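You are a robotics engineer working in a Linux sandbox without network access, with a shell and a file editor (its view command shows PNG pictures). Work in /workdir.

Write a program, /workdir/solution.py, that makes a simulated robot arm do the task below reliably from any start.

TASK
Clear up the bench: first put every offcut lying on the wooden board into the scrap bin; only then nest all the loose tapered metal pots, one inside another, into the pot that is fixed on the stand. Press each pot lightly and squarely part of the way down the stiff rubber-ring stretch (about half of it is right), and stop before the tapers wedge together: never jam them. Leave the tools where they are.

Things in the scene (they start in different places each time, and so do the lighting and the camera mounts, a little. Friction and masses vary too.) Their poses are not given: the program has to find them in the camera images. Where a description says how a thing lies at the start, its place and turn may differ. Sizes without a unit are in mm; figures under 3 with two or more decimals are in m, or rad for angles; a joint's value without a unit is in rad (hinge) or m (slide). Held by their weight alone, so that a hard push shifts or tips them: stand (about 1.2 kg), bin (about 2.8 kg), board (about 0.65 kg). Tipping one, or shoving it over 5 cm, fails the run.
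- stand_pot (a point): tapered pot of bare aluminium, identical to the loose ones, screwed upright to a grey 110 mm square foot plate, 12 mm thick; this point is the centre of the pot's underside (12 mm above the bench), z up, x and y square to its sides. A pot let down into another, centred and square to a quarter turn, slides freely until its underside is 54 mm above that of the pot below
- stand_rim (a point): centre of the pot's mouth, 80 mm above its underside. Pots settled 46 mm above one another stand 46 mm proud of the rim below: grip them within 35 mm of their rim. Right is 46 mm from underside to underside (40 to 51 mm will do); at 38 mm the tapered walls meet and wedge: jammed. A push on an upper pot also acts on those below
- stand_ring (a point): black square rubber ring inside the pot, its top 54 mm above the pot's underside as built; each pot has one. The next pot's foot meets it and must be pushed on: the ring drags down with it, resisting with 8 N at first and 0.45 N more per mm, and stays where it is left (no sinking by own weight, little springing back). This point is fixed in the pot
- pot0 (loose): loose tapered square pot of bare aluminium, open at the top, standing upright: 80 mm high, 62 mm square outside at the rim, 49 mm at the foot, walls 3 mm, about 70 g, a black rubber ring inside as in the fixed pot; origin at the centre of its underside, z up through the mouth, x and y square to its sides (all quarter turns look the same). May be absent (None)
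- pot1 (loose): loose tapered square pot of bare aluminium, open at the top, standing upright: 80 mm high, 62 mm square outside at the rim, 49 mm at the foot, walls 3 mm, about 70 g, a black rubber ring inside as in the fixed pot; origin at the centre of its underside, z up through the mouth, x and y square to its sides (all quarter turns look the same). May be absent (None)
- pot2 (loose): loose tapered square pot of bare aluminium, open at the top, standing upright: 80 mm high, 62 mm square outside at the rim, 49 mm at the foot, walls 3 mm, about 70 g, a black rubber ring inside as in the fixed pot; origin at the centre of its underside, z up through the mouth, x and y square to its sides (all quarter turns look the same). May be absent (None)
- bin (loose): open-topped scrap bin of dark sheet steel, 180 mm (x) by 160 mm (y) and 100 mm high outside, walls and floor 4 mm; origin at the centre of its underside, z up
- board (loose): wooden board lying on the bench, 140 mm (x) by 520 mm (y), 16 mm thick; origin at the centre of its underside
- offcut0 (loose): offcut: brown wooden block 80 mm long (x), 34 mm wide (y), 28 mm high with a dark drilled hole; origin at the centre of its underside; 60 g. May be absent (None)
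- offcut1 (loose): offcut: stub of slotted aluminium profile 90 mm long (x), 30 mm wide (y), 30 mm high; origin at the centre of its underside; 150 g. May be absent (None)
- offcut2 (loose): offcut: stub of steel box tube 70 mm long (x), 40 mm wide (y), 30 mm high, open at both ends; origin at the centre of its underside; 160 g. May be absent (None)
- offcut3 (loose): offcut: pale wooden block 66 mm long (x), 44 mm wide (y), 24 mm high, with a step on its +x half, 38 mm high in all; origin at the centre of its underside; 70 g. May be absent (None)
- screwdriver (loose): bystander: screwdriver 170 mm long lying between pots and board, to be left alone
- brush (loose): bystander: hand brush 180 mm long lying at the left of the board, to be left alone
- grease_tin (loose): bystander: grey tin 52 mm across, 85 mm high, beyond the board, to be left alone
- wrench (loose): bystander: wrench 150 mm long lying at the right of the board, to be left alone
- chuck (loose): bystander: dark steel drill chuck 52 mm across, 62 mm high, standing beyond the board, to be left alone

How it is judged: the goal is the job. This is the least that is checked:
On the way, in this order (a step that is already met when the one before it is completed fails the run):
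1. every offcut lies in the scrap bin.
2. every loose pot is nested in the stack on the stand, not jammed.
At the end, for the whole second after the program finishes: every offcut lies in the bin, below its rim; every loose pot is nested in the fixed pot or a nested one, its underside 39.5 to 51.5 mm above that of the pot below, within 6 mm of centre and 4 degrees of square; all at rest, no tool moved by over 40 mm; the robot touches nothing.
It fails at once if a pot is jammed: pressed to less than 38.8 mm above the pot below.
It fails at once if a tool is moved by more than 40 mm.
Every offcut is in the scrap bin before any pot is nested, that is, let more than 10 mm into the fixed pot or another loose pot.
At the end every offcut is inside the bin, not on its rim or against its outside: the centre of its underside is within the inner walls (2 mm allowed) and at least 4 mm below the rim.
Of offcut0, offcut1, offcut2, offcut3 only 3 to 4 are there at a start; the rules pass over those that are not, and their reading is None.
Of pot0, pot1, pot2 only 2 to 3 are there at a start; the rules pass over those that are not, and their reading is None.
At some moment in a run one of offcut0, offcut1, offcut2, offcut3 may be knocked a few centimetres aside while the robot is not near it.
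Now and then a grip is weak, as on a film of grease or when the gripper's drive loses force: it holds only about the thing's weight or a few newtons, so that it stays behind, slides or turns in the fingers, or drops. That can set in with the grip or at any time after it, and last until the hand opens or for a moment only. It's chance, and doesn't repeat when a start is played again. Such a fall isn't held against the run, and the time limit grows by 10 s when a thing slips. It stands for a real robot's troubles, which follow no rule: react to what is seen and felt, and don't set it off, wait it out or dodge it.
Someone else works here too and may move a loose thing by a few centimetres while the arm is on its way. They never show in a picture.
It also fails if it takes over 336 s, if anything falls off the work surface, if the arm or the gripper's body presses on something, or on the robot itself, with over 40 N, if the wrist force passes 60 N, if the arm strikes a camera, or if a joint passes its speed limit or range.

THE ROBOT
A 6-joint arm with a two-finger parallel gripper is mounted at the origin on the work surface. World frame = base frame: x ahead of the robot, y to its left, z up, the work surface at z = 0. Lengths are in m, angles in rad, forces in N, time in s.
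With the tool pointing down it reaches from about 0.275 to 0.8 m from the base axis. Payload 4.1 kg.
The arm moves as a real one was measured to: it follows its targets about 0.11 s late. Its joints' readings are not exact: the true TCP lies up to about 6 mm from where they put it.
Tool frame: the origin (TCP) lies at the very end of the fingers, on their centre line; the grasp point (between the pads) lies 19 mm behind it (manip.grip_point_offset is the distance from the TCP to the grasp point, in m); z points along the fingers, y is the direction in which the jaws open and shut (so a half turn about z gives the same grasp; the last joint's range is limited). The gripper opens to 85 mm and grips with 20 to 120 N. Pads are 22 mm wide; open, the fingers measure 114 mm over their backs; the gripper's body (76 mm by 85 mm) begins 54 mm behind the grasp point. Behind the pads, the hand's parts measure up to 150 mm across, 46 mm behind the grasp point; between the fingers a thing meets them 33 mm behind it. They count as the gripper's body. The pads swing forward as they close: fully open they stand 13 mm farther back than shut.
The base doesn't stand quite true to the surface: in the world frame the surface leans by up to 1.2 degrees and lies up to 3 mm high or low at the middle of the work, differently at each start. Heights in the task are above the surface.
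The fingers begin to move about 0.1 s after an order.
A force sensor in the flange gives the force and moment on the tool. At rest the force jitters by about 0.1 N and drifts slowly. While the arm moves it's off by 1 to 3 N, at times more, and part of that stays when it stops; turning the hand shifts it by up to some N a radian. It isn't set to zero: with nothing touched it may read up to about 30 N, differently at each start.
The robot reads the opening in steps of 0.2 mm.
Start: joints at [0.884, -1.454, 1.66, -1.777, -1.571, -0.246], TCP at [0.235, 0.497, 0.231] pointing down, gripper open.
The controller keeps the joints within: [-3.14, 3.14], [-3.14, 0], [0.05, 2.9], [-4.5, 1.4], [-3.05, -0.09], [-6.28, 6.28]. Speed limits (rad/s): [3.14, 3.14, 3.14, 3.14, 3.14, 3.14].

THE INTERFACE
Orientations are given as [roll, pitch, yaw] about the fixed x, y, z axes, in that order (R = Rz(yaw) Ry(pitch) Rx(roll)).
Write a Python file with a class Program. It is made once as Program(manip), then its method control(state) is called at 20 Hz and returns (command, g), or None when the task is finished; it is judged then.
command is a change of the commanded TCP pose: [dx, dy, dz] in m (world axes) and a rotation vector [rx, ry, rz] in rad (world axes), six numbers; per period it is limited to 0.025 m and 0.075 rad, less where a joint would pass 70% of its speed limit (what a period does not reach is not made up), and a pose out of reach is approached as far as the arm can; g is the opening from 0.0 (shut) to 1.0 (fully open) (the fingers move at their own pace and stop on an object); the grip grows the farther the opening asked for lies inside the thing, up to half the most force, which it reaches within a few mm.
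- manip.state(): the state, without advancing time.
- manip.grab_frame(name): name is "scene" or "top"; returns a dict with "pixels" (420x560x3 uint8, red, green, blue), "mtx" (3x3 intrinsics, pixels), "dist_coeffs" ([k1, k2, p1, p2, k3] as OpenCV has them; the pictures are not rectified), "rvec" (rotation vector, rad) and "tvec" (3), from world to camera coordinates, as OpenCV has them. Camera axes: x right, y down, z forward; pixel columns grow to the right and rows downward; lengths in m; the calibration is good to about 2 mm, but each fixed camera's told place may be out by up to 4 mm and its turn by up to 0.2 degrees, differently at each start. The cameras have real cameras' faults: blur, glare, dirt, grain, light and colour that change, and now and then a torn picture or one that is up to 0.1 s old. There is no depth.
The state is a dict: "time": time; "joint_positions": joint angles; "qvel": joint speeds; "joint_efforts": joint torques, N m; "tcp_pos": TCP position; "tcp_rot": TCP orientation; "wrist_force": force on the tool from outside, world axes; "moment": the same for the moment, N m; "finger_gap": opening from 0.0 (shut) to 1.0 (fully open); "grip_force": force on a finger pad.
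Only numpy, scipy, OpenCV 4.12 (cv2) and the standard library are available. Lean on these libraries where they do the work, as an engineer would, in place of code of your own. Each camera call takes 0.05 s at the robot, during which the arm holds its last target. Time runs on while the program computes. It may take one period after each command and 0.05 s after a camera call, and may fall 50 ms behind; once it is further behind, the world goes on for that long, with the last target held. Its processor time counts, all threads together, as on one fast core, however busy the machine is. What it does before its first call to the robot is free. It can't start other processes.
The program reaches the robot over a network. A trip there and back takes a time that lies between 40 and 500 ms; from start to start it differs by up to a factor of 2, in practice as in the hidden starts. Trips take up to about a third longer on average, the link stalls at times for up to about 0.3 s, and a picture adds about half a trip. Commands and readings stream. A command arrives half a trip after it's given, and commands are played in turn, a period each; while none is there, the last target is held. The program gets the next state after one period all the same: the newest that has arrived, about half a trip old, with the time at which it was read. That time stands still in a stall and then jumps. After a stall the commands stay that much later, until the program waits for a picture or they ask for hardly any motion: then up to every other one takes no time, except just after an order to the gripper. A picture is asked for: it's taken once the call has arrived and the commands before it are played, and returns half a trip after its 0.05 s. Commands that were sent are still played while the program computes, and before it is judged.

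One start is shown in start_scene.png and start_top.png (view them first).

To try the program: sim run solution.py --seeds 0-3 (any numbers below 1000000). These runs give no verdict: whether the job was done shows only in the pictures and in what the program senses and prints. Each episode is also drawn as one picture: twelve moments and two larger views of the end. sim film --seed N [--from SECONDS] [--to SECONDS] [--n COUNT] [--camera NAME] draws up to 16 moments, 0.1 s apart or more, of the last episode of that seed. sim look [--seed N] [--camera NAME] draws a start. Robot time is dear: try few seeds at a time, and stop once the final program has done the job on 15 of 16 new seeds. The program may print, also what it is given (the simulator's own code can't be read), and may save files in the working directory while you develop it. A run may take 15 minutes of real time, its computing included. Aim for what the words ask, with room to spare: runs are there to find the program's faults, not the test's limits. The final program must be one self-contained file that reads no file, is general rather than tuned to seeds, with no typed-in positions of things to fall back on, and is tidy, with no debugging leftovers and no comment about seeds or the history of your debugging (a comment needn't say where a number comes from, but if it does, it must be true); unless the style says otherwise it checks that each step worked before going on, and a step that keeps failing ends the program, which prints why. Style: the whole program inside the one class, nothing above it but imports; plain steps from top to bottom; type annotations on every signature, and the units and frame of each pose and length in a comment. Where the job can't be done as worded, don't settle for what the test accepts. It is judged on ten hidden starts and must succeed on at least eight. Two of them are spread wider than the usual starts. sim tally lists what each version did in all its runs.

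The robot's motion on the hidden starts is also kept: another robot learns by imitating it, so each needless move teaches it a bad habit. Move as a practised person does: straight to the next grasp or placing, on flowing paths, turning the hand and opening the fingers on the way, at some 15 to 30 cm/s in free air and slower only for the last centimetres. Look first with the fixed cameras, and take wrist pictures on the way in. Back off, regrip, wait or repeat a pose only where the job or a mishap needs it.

View /workdir/start_scene.png

View /workdir/start_top.png

```bash
cd /workdir; ls -la; sim --help; sim run --help; sim look --help; sim film --help; nproc; python3 -c "import cv2,scipy,numpy,sys;print(sys.version,cv2.__version__,scipy.__version__,numpy.__version__)"
```

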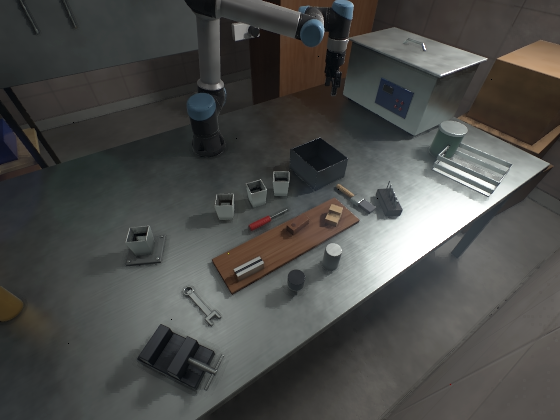

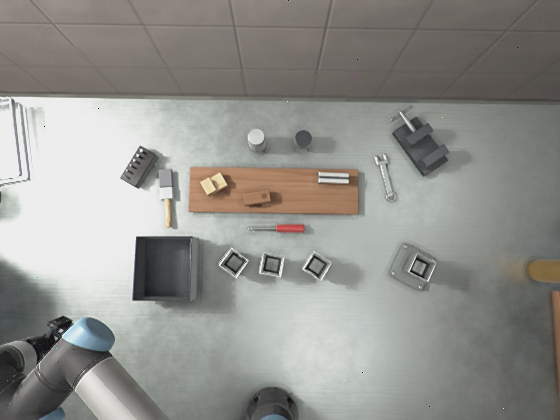

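```text
total 512
drwxr-xr-x  3 agent agent   4096 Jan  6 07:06 .
drwxr-xr-x 23 root  root    4096 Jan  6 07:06 ..
drwxr-xr-x  2 agent agent   4096 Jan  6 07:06 pics
-rw-r--r--  1 agent agent 245440 Jan  1  1970 start_scene.png
-rw-r--r--  1 agent agent 266071 Jan  1  1970 start_top.png
usage: sim [-h] {run,look,film,tally} ...

positional arguments:
  {run,look,film,tally}

options:
  -h, --help            show this help message and exit
usage: sim run [-h] [--seeds SEEDS] [--film] program

positional arguments:
  program

options:
  -h, --help     show this help message and exit
  --seeds SEEDS
  --film
usage: sim look [-h] [--seed SEED] [--camera CAMERA]

options:
  -h, --help       show this help message and exit
  --seed SEED
  --camera CAMERA
usage: sim film [-h] [--seed SEED] [--from START] [--to STOP] [--n N]
                [--camera CAMERA]

options:
  -h, --help       show this help message and exit
  --seed SEED
  --from START
  --to STOP
  --n N
  --camera CAMERA
4
3.13.15 (main, Aug  5 2026, 12:25:43) [GCC 15.3.0] 4.12.0 1.16.1 2.3.5
```

```bash
cd /workdir; for s in 0 1 2 3; do sim look --seed $s; done; sim look --seed 0 --camera top;  ls -la . pics; python3 -c "import matplotlib" ; python3 -c "import PIL"; sim tally
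```

```text
picture: /workdir/pics/look_1.png
picture: /workdir/pics/look_2.png
picture: /workdir/pics/look_3.png
picture: /workdir/pics/look_4.png
picture: /workdir/pics/look_5.png
.:
total 512
drwxr-xr-x  3 agent agent   4096 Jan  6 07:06 .
drwxr-xr-x 23 root  root    4096 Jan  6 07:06 ..
drwxr-xr-x  2 agent agent   4096 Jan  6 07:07 pics
-rw-r--r--  1 agent agent 245440 Jan  1  1970 start_scene.png
-rw-r--r--  1 agent agent 266071 Jan  1  1970 start_top.png

pics:
total 1464
drwxr-xr-x 2 agent agent   4096 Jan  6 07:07 .
drwxr-xr-x 3 agent agent   4096 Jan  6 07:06 ..
-rw-r--r-- 1 agent agent 424572 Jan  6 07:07 look_1.png
-rw-r--r-- 1 agent agent 279829 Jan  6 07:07 look_2.png
-rw-r--r-- 1 agent agent 257782 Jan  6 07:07 look_3.png
-rw-r--r-- 1 agent agent 245842 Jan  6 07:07 look_4.png
-rw-r--r-- 1 agent agent 272997 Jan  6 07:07 look_5.png
no runs yet
Traceback (most recent call last):
  File "<string>", line 1, in <module>
    import matplotlib
ModuleNotFoundError: No module named 'matplotlib'
```

View /workdir/pics/look_1.png

View /workdir/pics/look_2.png

View /workdir/pics/look_5.png

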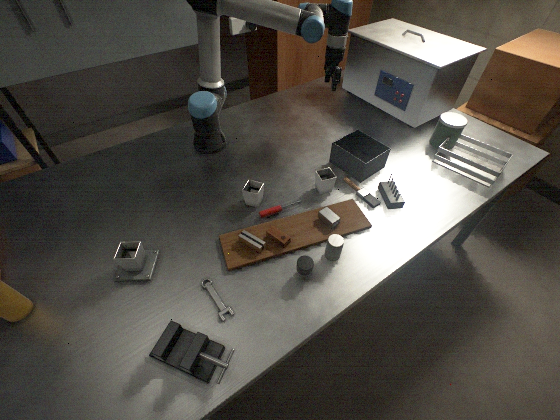

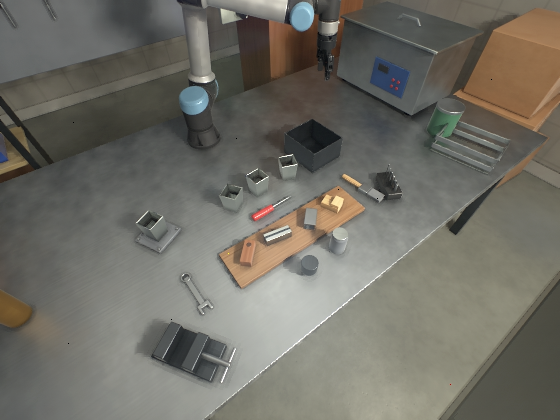

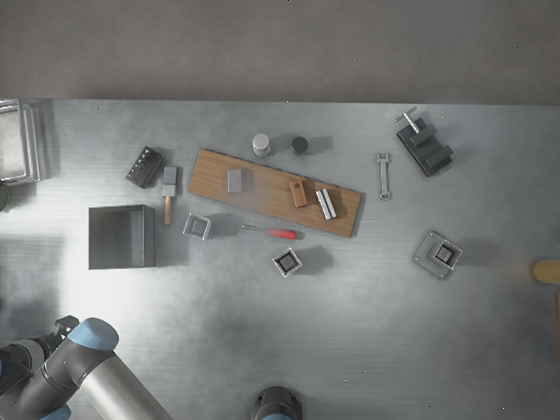

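```bash
cd /workdir; mkdir -p data; cat > cap.py <<'E'
import numpy as np, pickle, os, time
class Program:
    def __init__(s, m):
        s.m=m; s.n=0
    def control(s, st):
        if s.n==0:
            print(st, s.m.grip_point_offset)
            fr={'top':[], 'scene':[]}
            for i in range(4):
                for c in fr:
                    fr[c].append(dict(s.m.grab_frame(c)))
            print(s.m.state()['time'])
            k=len(os.listdir('/workdir/data'))
            pickle.dump((fr,st),open('/workdir/data/c%02d.pkl'%k,'wb'))
            if k==0:
                for c in fr: print({a:b for a,b in fr[c][0].items() if a!='pixels'})
        s.n+=1
        return None
E
time sim run cap.py --seeds 0-1; ls data pics
```

```text
seed 0: ran (2.83 s)
  peaks (forces smoothed over 0.04 s; joint_speed as a share of its limit): {'wrist_N': 0.02, 'joint_speed': 0.0}
  printed:
    {'time': 0.0, 'joint_positions': array([ 0.883884, -1.453512,  1.660032, -1.777296, -1.5708  , -0.246144]), 'qvel': array([ 4.70633934e-04, -2.35678739e-04, -1.10524277e-03, -1.31516545e-03,
           -7.87321702e-04,  7.01358539e-05]), 'joint_efforts': array([-7.72931317e-02, -2.83910756e+01, -2.25821116e+01, -2.50000045e+00,
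           -1.22457288e-02,  2.68522598e-03]), 'tcp_pos': array([0.23464566, 0.49740196, 0.23129665]), 'tcp_rot': array([-3.14159126e+00,  2.06091644e-05,  1.13002800e+00]), 'wrist_force': array([  3.30157609,   6.07552297, -10.15927035]), 'moment': array([ 0.14494543, -0.1896741 , -0.06523117]), 'grip_force': 0.0, 'finger_gap': 0.9998009367681499} 0.0187
    1.4833
seed 1: ran (2.79 s)
  peaks (forces smoothed over 0.04 s; joint_speed as a share of its limit): {'wrist_N': 0.02, 'joint_speed': 0.0}
  printed:
    {'time': 0.0, 'joint_positions': array([ 0.883908, -1.453488,  1.660008, -1.777308, -1.5708  , -0.246096]), 'qvel': array([-1.83332539e-05,  4.27071588e-04, -1.05566301e-03,  4.93601739e-05,
            1.44670304e-03,  1.10126965e-03]), 'joint_efforts': array([-5.29552462e-01, -2.76330335e+01, -2.26961713e+01, -2.53122372e+00,
           -1.23888335e-02,  6.31078163e-03]), 'tcp_pos': array([0.23464223, 0.49741796, 0.23129666]), 'tcp_rot': array([3.14159112e+00, 8.97078027e-06, 1.13000400e+00]), 'wrist_force': array([ 0.83012237, -5.98455542, -2.6249013 ]), 'moment': array([-0.05380097,  0.03131257, -0.07205088]), 'grip_force': 0.0, 'finger_gap': 0.9998009367681499} 0.0187
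    1.45
    {'mtx': array([[401.74166667,   0.        , 279.5       ],
           [  0.        , 401.74166667, 209.5       ],
           [  0.        ,   0.        ,   1.        ]]), 'dist_coeffs': array([-0.,  0.,  0.,  0.,  0.]), 'rvec': array([ 2.19106237, -2.15571897,  0.15722721]), 'tvec': array([-0.02214679,  0.59622515,  1.16110215])}
    {'mtx': array([[288.98333333,   0.        , 279.5       ],
           [  0.        , 288.98333333, 209.5       ],
           [  0.        ,   0.        ,   1.        ]]), 'dist_coeffs': array([-0.0033,  0.0014,  0.    ,  0.    ,  0.    ]), 'rvec': array([ 2.23112698,  1.11103103, -0.43472937]), 'tvec': array([-0.35130257, -0.32604201,  1.34268944])}
2 run
data:
c00.pkl
c01.pkl

pics:
look_1.png
look_2.png
look_3.png
look_4.png
look_5.png

real	0m4.726s
user	0m0.020s
sys	0m0.008s
```

```bash
cd /workdir; rm data/*; cat > cap.py <<'E'
import numpy as np, pickle, os, time
class Program:
    def __init__(s, m):
        s.m=m; s.n=0
    def control(s, st):
        fr={'top':[], 'scene':[]}
        for i in range(3):
            for c in fr:
                fr[c].append(dict(s.m.grab_frame(c)))
        k='%08d'%int(abs(st['wrist_force'][0])*1e6)
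        print('ID',k,s.m.state()['time'])
        pickle.dump((fr,st),open('/workdir/data/t%s.pkl'%k,'wb'))
        return None
E
sim run cap.py --seeds 0-23 > cap.log; python3 - <<'E'
import re,os
t=open('cap.log').read()
for s,k,tm in re.findall(r'seed (\d+):.*?ID (\d+) (\S+)',t,re.S):
    os.rename(f'data/t{k}.pkl',f'data/s{int(s):03d}.pkl'); print(s,tm,end='; ')
import pickle,cv2,numpy as np
for c,box in (('top',(70,90,500,330)),('scene',(70,110,440,350))):
  for b in range(2):
    ims=[]
    for s in range(12*b,12*b+12):
        fr,st=pickle.load(open(f'data/s{s:03d}.pkl','rb'))
        im=fr[c][0]['pixels'][box[1]:box[3],box[0]:box[2],::-1]
        im=cv2.resize(im,None,fx=1.5,fy=1.5,interpolation=cv2.INTER_CUBIC)
        cv2.putText(im,str(s),(5,20),0,.7,(0,0,255),2);ims.append(im)
    cv2.imwrite(f'pics/m_{c}{b}.png',np.vstack([np.hstack(ims[i:i+3]) for i in range(0,12,3)]))
for s in range(6):
    fr,st=pickle.load(open(f'data/s{s:03d}.pkl','rb'))
    for c in fr:
        f=fr[c][0];R=cv2.Rodrigues(f['rvec'])[0];print(c,-R.T@f['tvec'],f['mtx'][0,0],f['dist_coeffs'])
E
```

View /workdir/pics/m_top0.png

View /workdir/pics/m_top1.png

View /workdir/pics/m_scene0.png

```text
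0 1.0833; 1 1.075; 2 1.5333; 3 1.1333; 4 0.9833; 5 1.4917; 6 1.6083; 7 1.1083; 8 1.2667; 9 1.2667; 10 1.525; 11 1.4417; 12 1.2583; 13 1.5417; 14 0.9667; 15 1.325; 16 1.1667; 17 1.375; 18 1.4; 19 1.2917; 20 1.0917; 21 1.2917; 22 1.2333; 23 1.5; top [ 0.43448721 -0.01631329  1.23992244] 401.74166666666673 [-0.  0.  0.  0.  0.]
scene [ 1.11875008 -0.39616558  0.81330752] 288.98333333333335 [-0.0033  0.0014  0.      0.      0.    ]
top [0.4561209  0.01874854 1.22300259] 401.74166666666673 [-0.  0.  0.  0.  0.]
scene [ 1.11522542 -0.36603008  0.80921323] 288.98333333333335 [-0.0033  0.0014  0.      0.      0.    ]
top [ 0.42765045 -0.02720989  1.21836521] 401.74166666666673 [-0.  0.  0.  0.  0.]
scene [ 1.0887726  -0.37369583  0.80775169] 288.98333333333335 [-0.0033  0.0014  0.      0.      0.    ]
top [ 0.43626684 -0.02113121  1.24793003] 401.74166666666673 [-0.  0.  0.  0.  0.]
scene [ 1.09180562 -0.36781232  0.81798446] 288.98333333333335 [-0.0033  0.0014  0.      0.      0.    ]
top [ 0.46683355 -0.0070712   1.24999983] 401.74166666666673 [-0.  0.  0.  0.  0.]
scene [ 1.14114602 -0.36902704  0.8026926 ] 288.98333333333335 [-0.0033  0.0014  0.      0.      0.    ]
top [ 0.43915714 -0.02439999  1.25145239] 401.74166666666673 [-0.  0.  0.  0.  0.]
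scene [ 1.12998097 -0.38106186  0.80505231] 288.98333333333335 [-0.0033  0.0014  0.      0.      0.    ]
```

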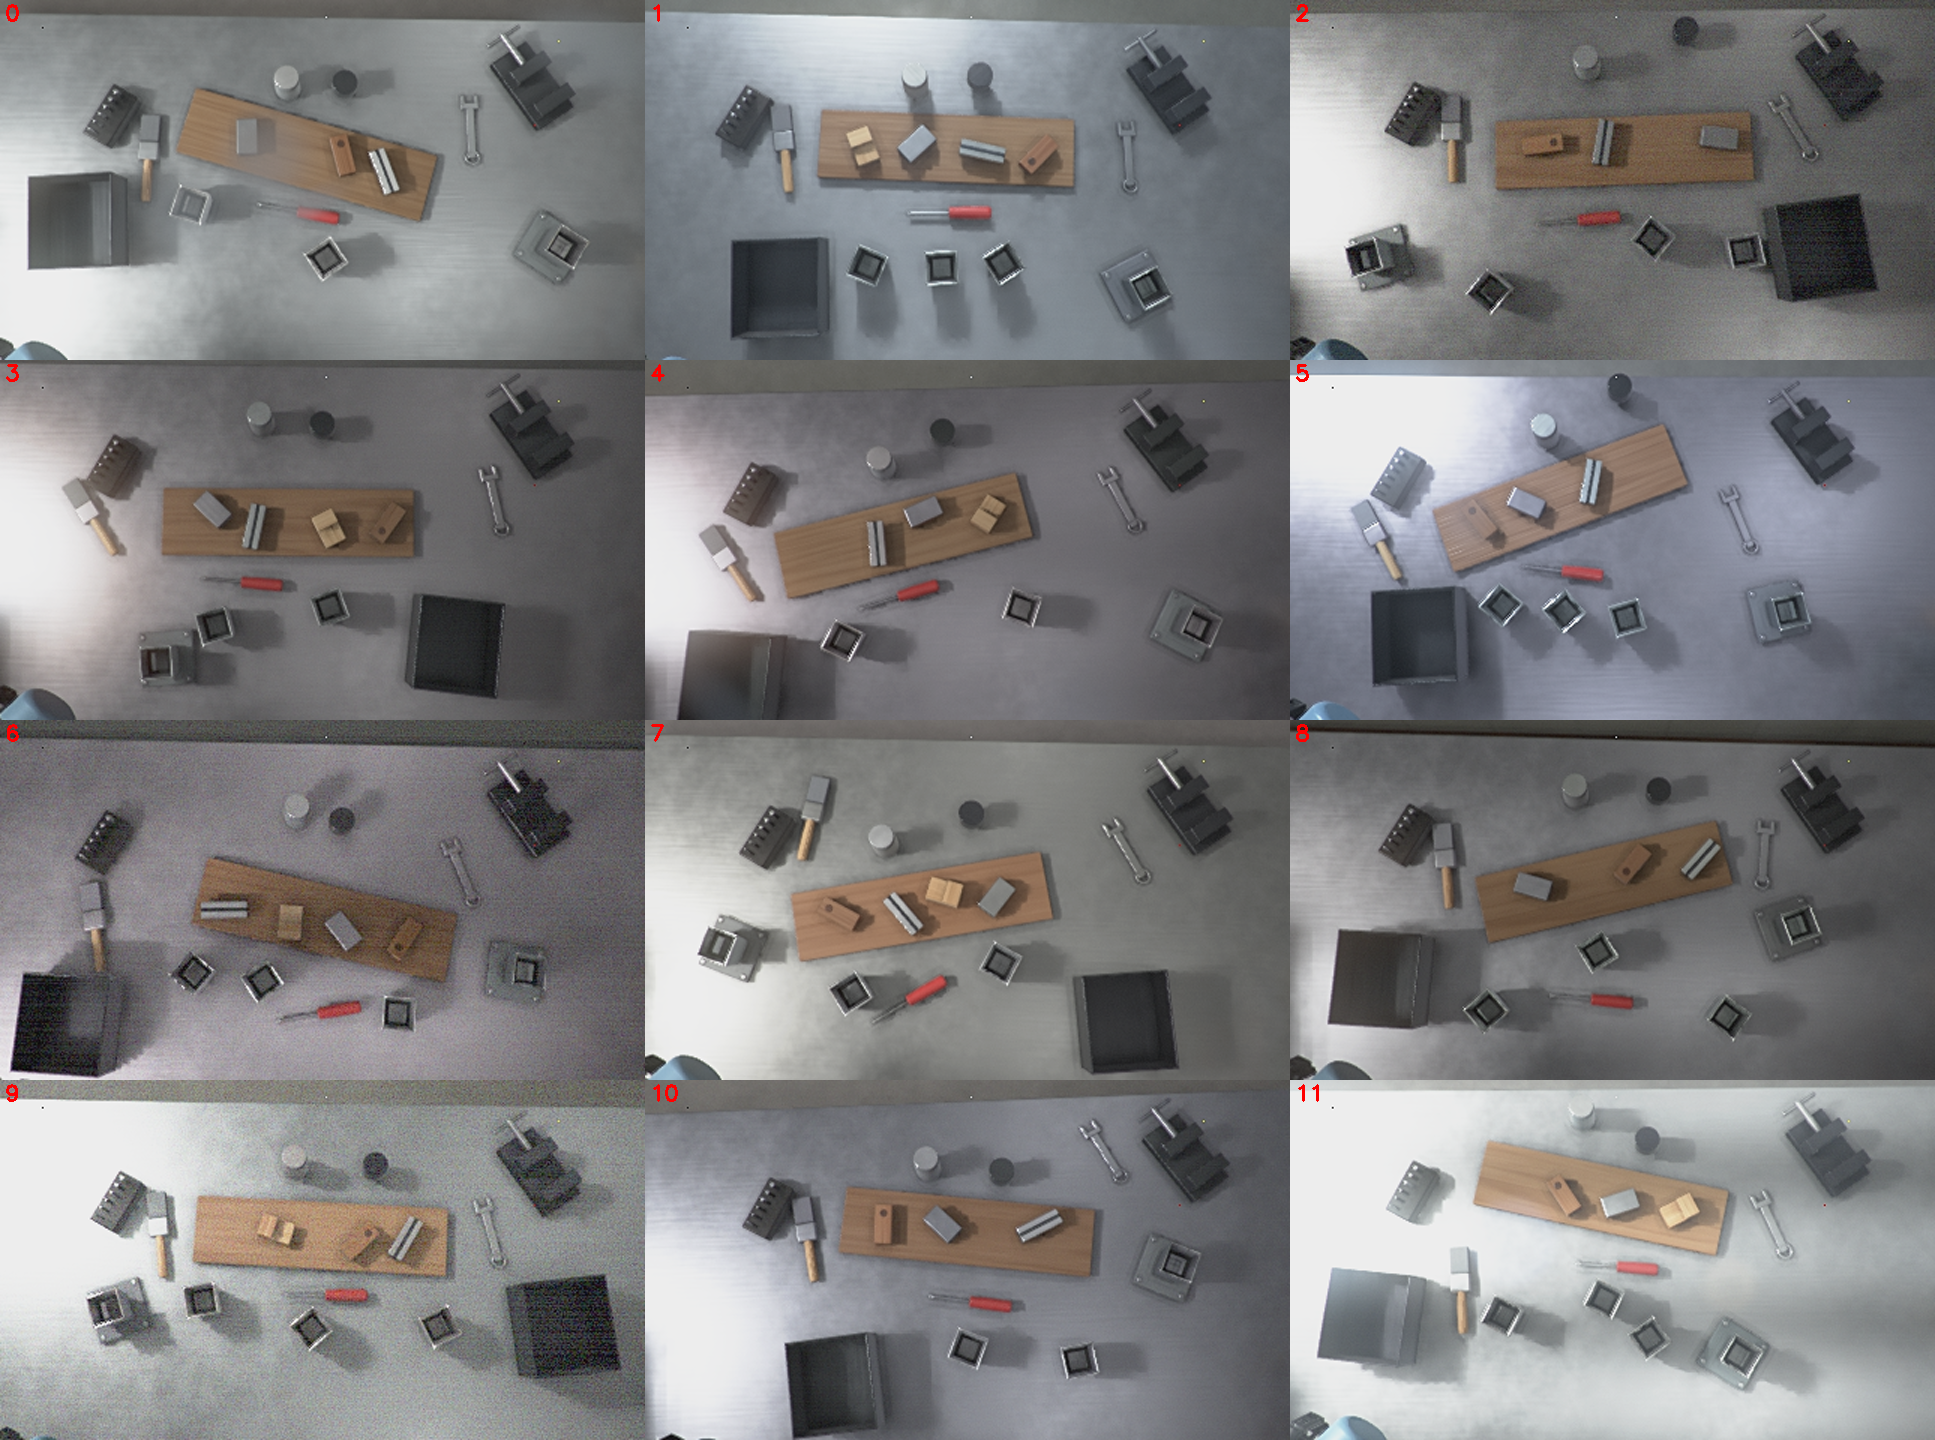

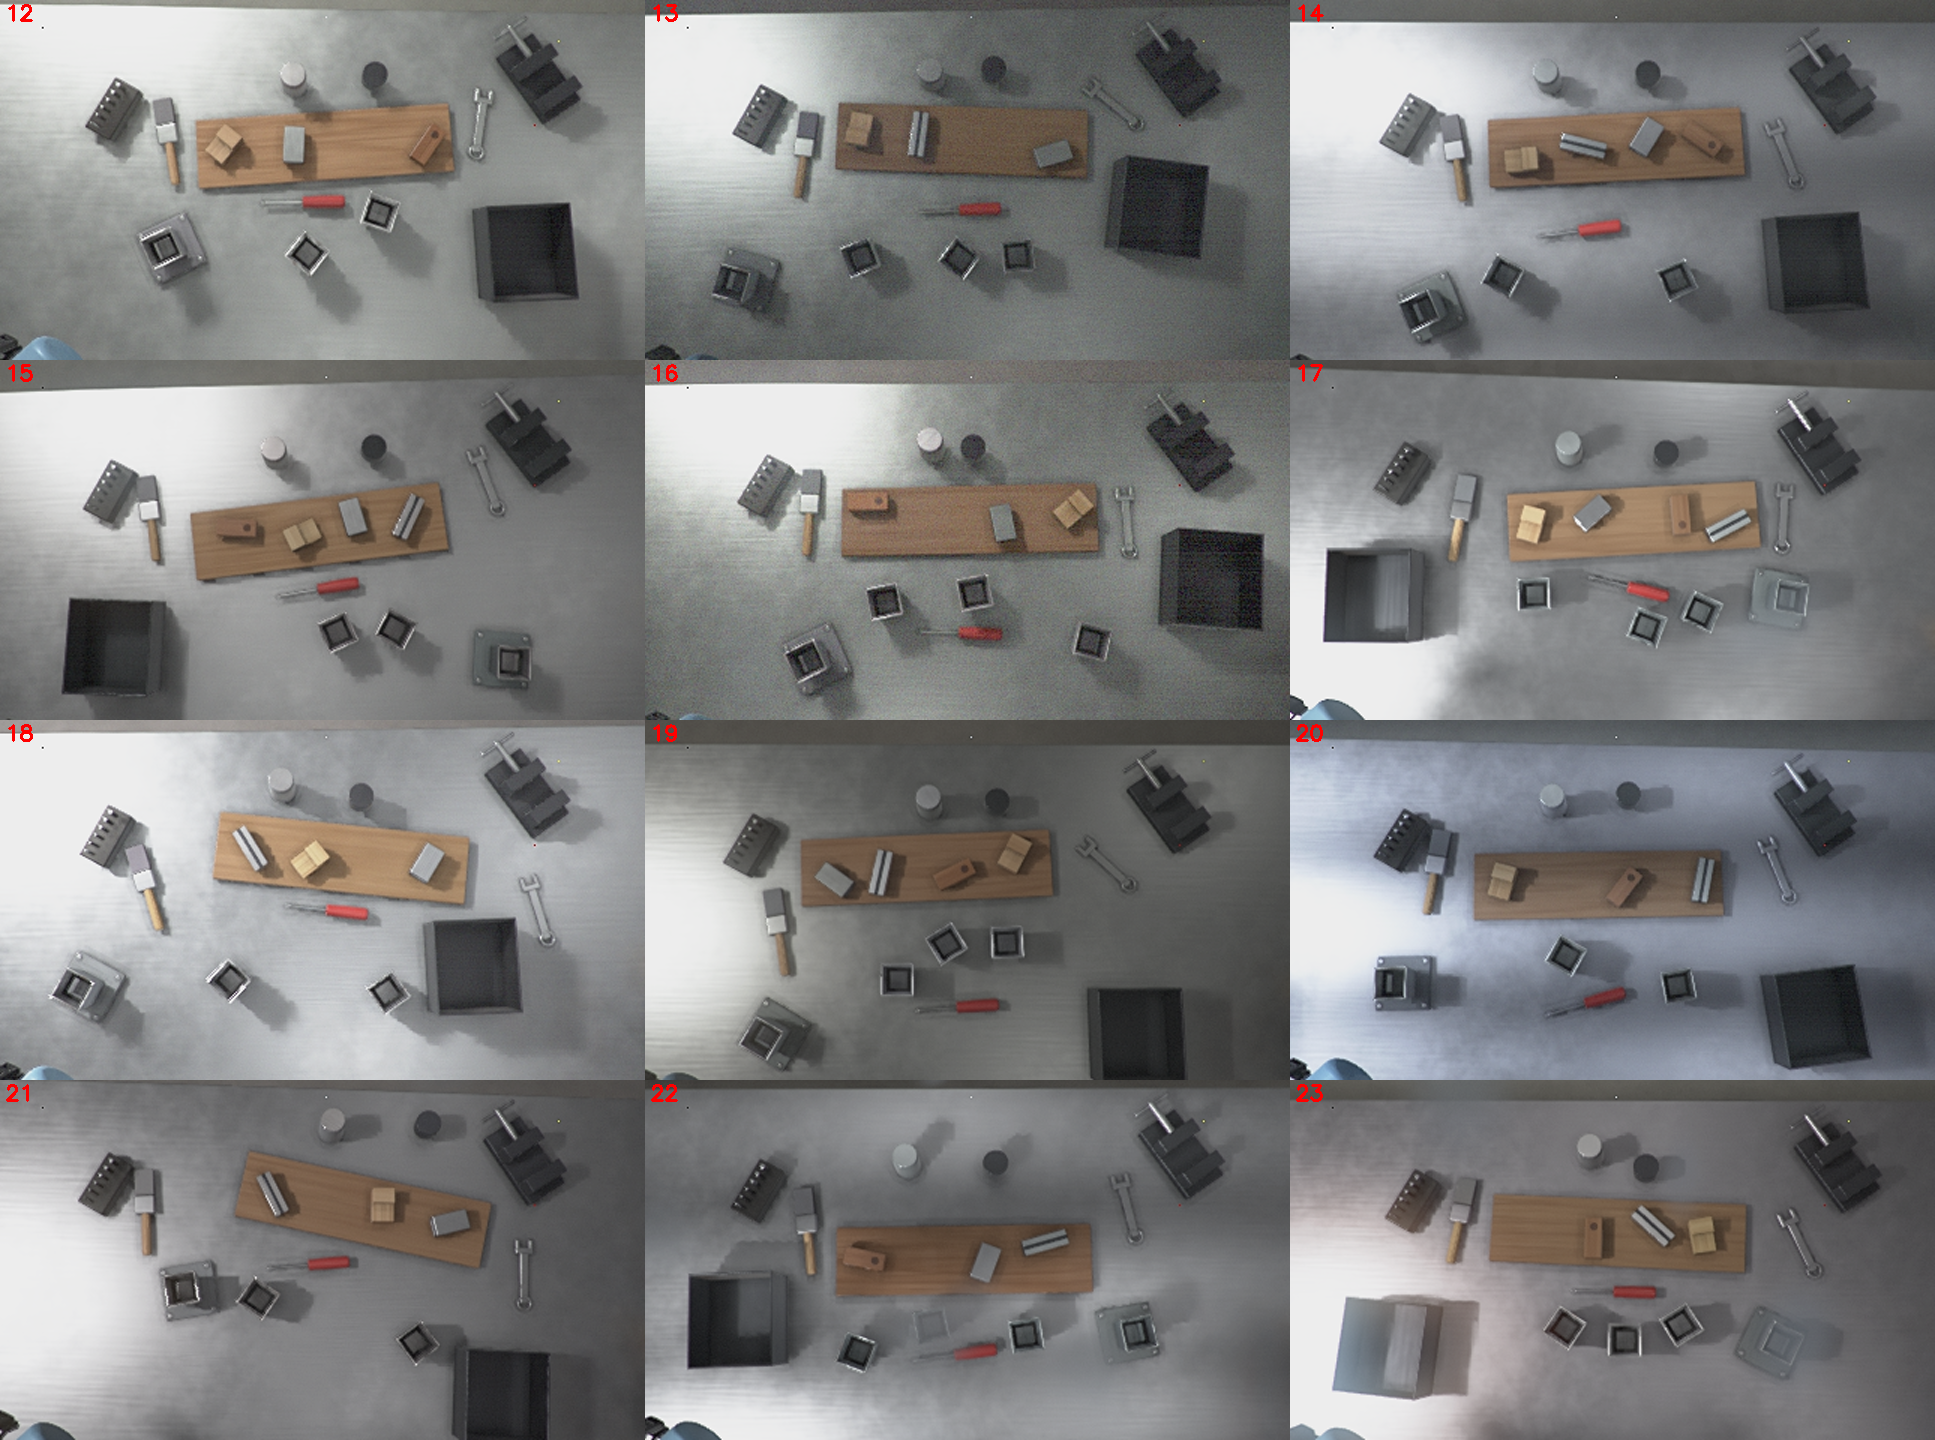

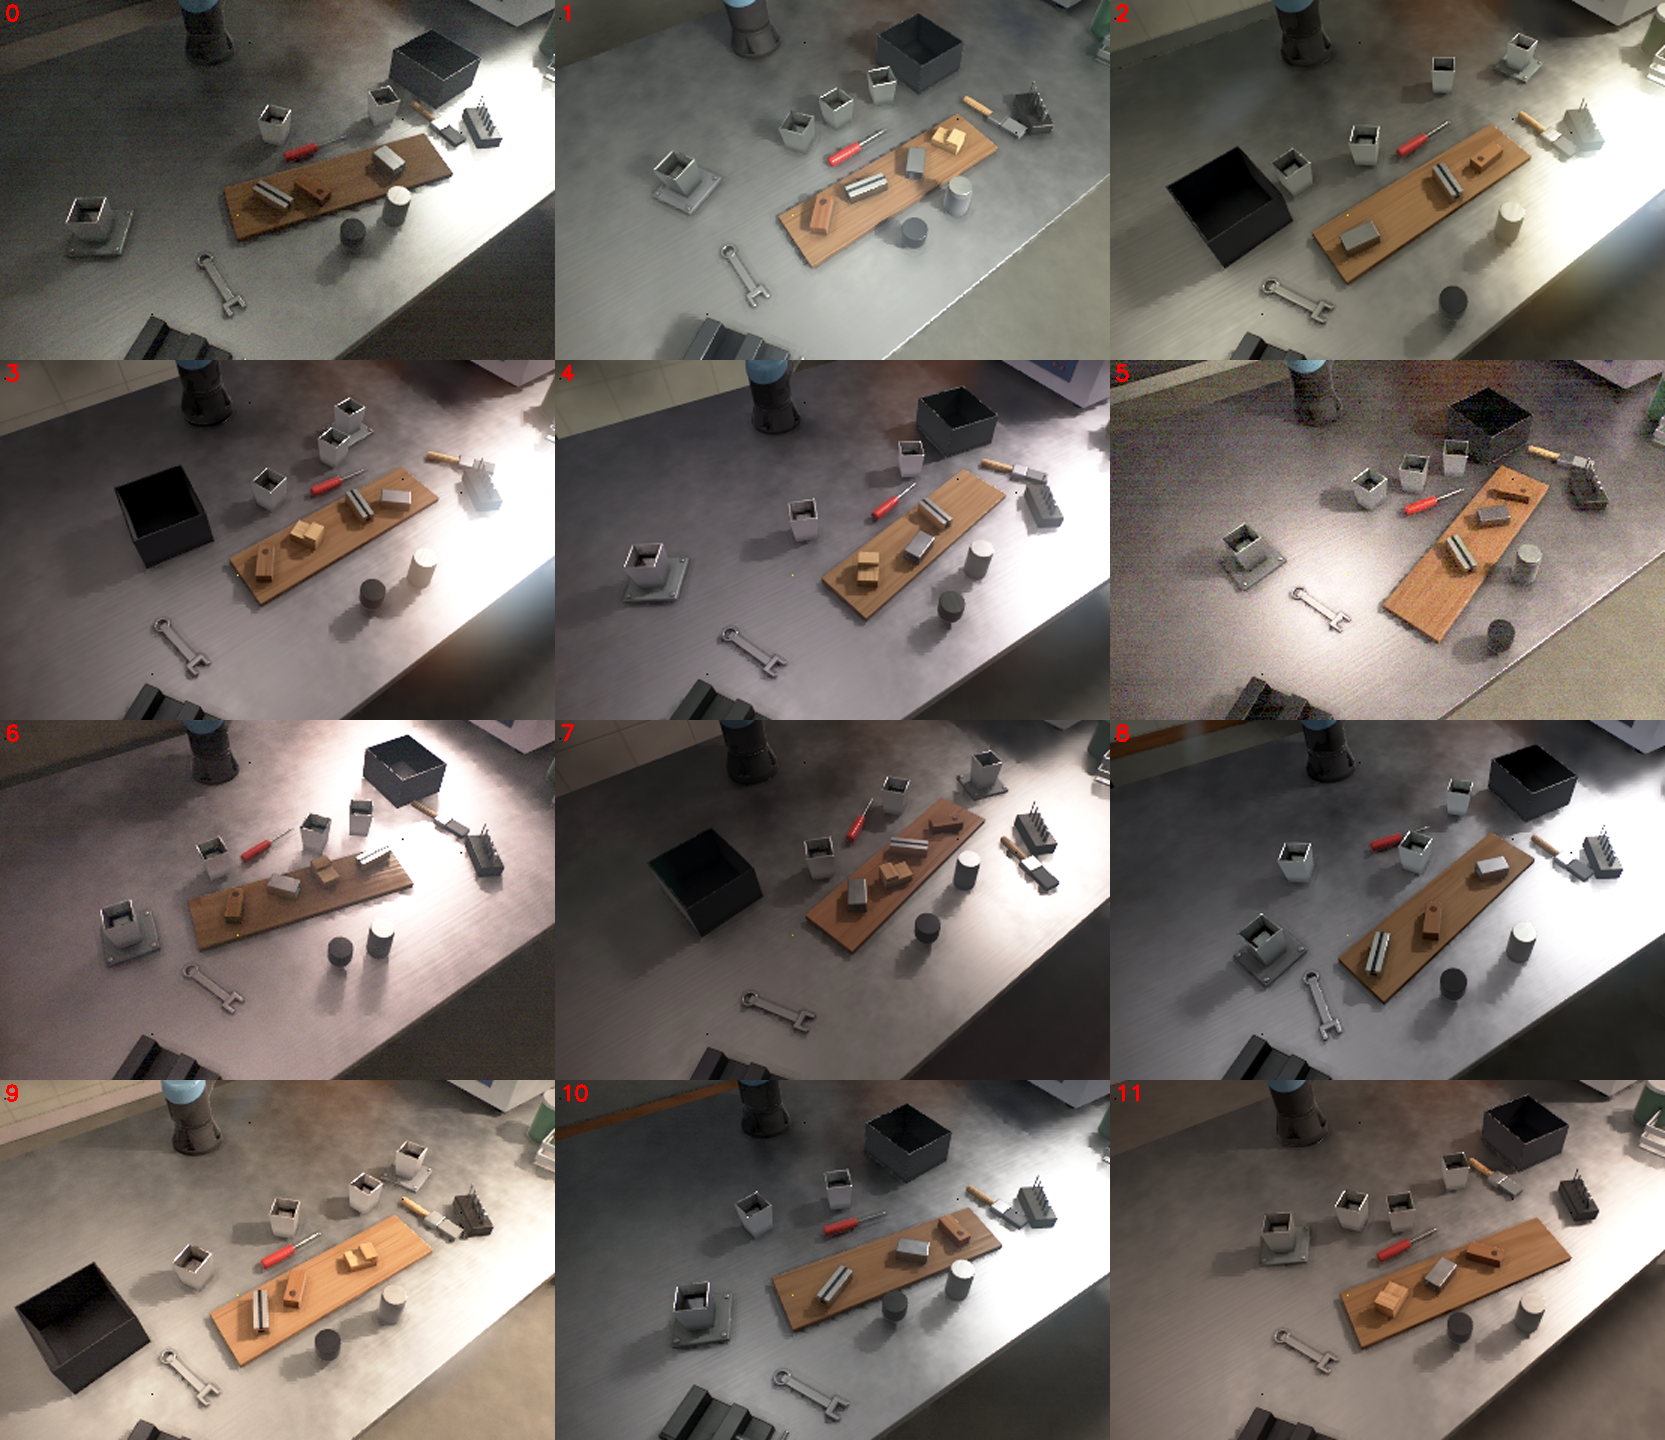

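```bash
cd /workdir; cat > util.py <<'E'
import pickle,cv2,numpy as np
def load(s): return pickle.load(open(f'/workdir/data/s{s:03d}.pkl','rb'))
def proj(f,P): return cv2.projectPoints(np.asarray(P,float).reshape(-1,3),f['rvec'],f['tvec'],f['mtx'],f['dist_coeffs'])[0].reshape(-1,2)
E
python3 - <<'E'
from util import *
rows=[]
for s in (1,23,6):
    fr,_=load(s)
    im=np.mean([f['pixels'] for f in fr['top']],0).astype(np.uint8)[150:320,170:470,::-1]
    a=cv2.resize(im,None,fx=4,fy=4,interpolation=cv2.INTER_CUBIC)
    im=np.mean([f['pixels'] for f in fr['scene']],0).astype(np.uint8)[140:310,110:320,::-1]
    b=cv2.resize(im,None,fx=4,fy=4,interpolation=cv2.INTER_CUBIC)
    rows.append(np.hstack([a,b]))
cv2.imwrite('pics/z.png',np.vstack(rows))
for s in range(24):
    fr,_=load(s)
    for c in fr:
        a=[f['pixels'].astype(float) for f in fr[c]]
        print(c,'%.1f %.1f'%(np.std(a[0]-a[1])/1.414,np.std(a[2]-a[1])/1.414),[round(x.mean()) for x in a],np.round(cv2.phaseCorrelate(a[0].mean(2),a[2].mean(2))[0],2),end=' | ')
    print()
E
```

View /workdir/pics/z.png

```text
top 1.1 1.1 [122, 124, 122] [ 0.   -0.01] | scene 7.5 4.2 [78, 75, 76] [-0.01  0.02] | 
top 1.1 1.4 [108, 109, 114] [ 0.01 -0.  ] | scene 0.6 0.6 [108, 108, 108] [-0. -0.] | 
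top 5.7 5.6 [102, 100, 100] [ 0.   -0.01] | scene 0.6 0.5 [97, 97, 96] [ 0. -0.] | 
top 1.8 1.8 [94, 93, 93] [-0.01  0.01] | scene 2.1 1.7 [89, 85, 85] [ 0. -0.] | 
top 3.3 1.6 [99, 101, 105] [-0.   -0.03] | scene 4.7 0.6 [97, 97, 98] [0. 0.] | 
top 0.9 1.0 [124, 124, 125] [0. 0.] | scene 8.7 8.9 [111, 109, 111] [0. 0.] | 
top 7.2 7.3 [103, 102, 103] [0.   0.01] | scene 3.0 3.0 [90, 91, 90] [-0.  0.] | 
top 1.1 1.3 [115, 115, 119] [0.01 0.01] | scene 0.3 0.8 [68, 68, 70] [-0.  0.] | 
top 6.0 6.0 [92, 92, 93] [-0.    0.01] | scene 0.3 0.3 [84, 84, 84] [-0. -0.] | 
top 8.7 8.7 [138, 138, 135] [-0.01 -0.02] | scene 1.9 1.7 [130, 127, 129] [-0. -0.] | 
top 1.8 1.8 [111, 111, 111] [ 0.   -0.01] | scene 1.0 1.7 [83, 83, 78] [0.01 0.01] | 
top 12.8 4.7 [163, 148, 158] [-0.02  0.02] | scene 0.3 0.4 [89, 89, 89] [0. 0.] | 
top 2.0 2.0 [130, 128, 129] [0.01 0.  ] | scene 1.7 1.4 [142, 136, 136] [-0. -0.] | 
top 4.8 4.8 [95, 95, 95] [ 0.01 -0.  ] | scene 1.6 1.7 [128, 127, 126] [ 0.01 -0.  ] | 
top 10.0 10.0 [110, 110, 109] [-0.03  0.  ] | scene 17.4 17.2 [115, 113, 118] [ 0.01 -0.01] | 
top 1.5 1.5 [110, 112, 111] [0.   0.01] | scene 1.4 1.3 [79, 79, 79] [0. 0.] | 
top 5.5 5.5 [113, 115, 111] [-0.   -0.01] | scene 1.3 1.8 [100, 100, 100] [0. 0.] | 
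top 2.9 1.6 [122, 116, 121] [-0.    0.01] | scene 2.4 1.3 [112, 113, 116] [ 0. -0.] | 
top 1.7 1.7 [140, 140, 140] [ 0.   -0.01] | scene 5.1 1.7 [86, 87, 90] [-0. -0.] | 
top 1.3 1.1 [91, 94, 94] [-0.01 -0.01] | scene 1.8 1.7 [95, 97, 96] [ 0. -0.] | 
top 14.0 2.2 [111, 110, 111] [-0.02 -0.03] | scene 0.5 0.5 [65, 65, 65] [ 0. -0.] | 
top 1.3 1.2 [103, 103, 102] [0.01 0.  ] | scene 0.3 0.4 [67, 67, 67] [-0.  0.] | 
top 8.9 14.2 [102, 104, 104] [ 0.01 -0.03] | scene 0.3 0.3 [94, 94, 94] [-0.  0.] | 
top 1.3 1.2 [104, 101, 103] [-0.01 -0.01] | scene 0.6 1.2 [80, 80, 80] [0. 0.] |
```

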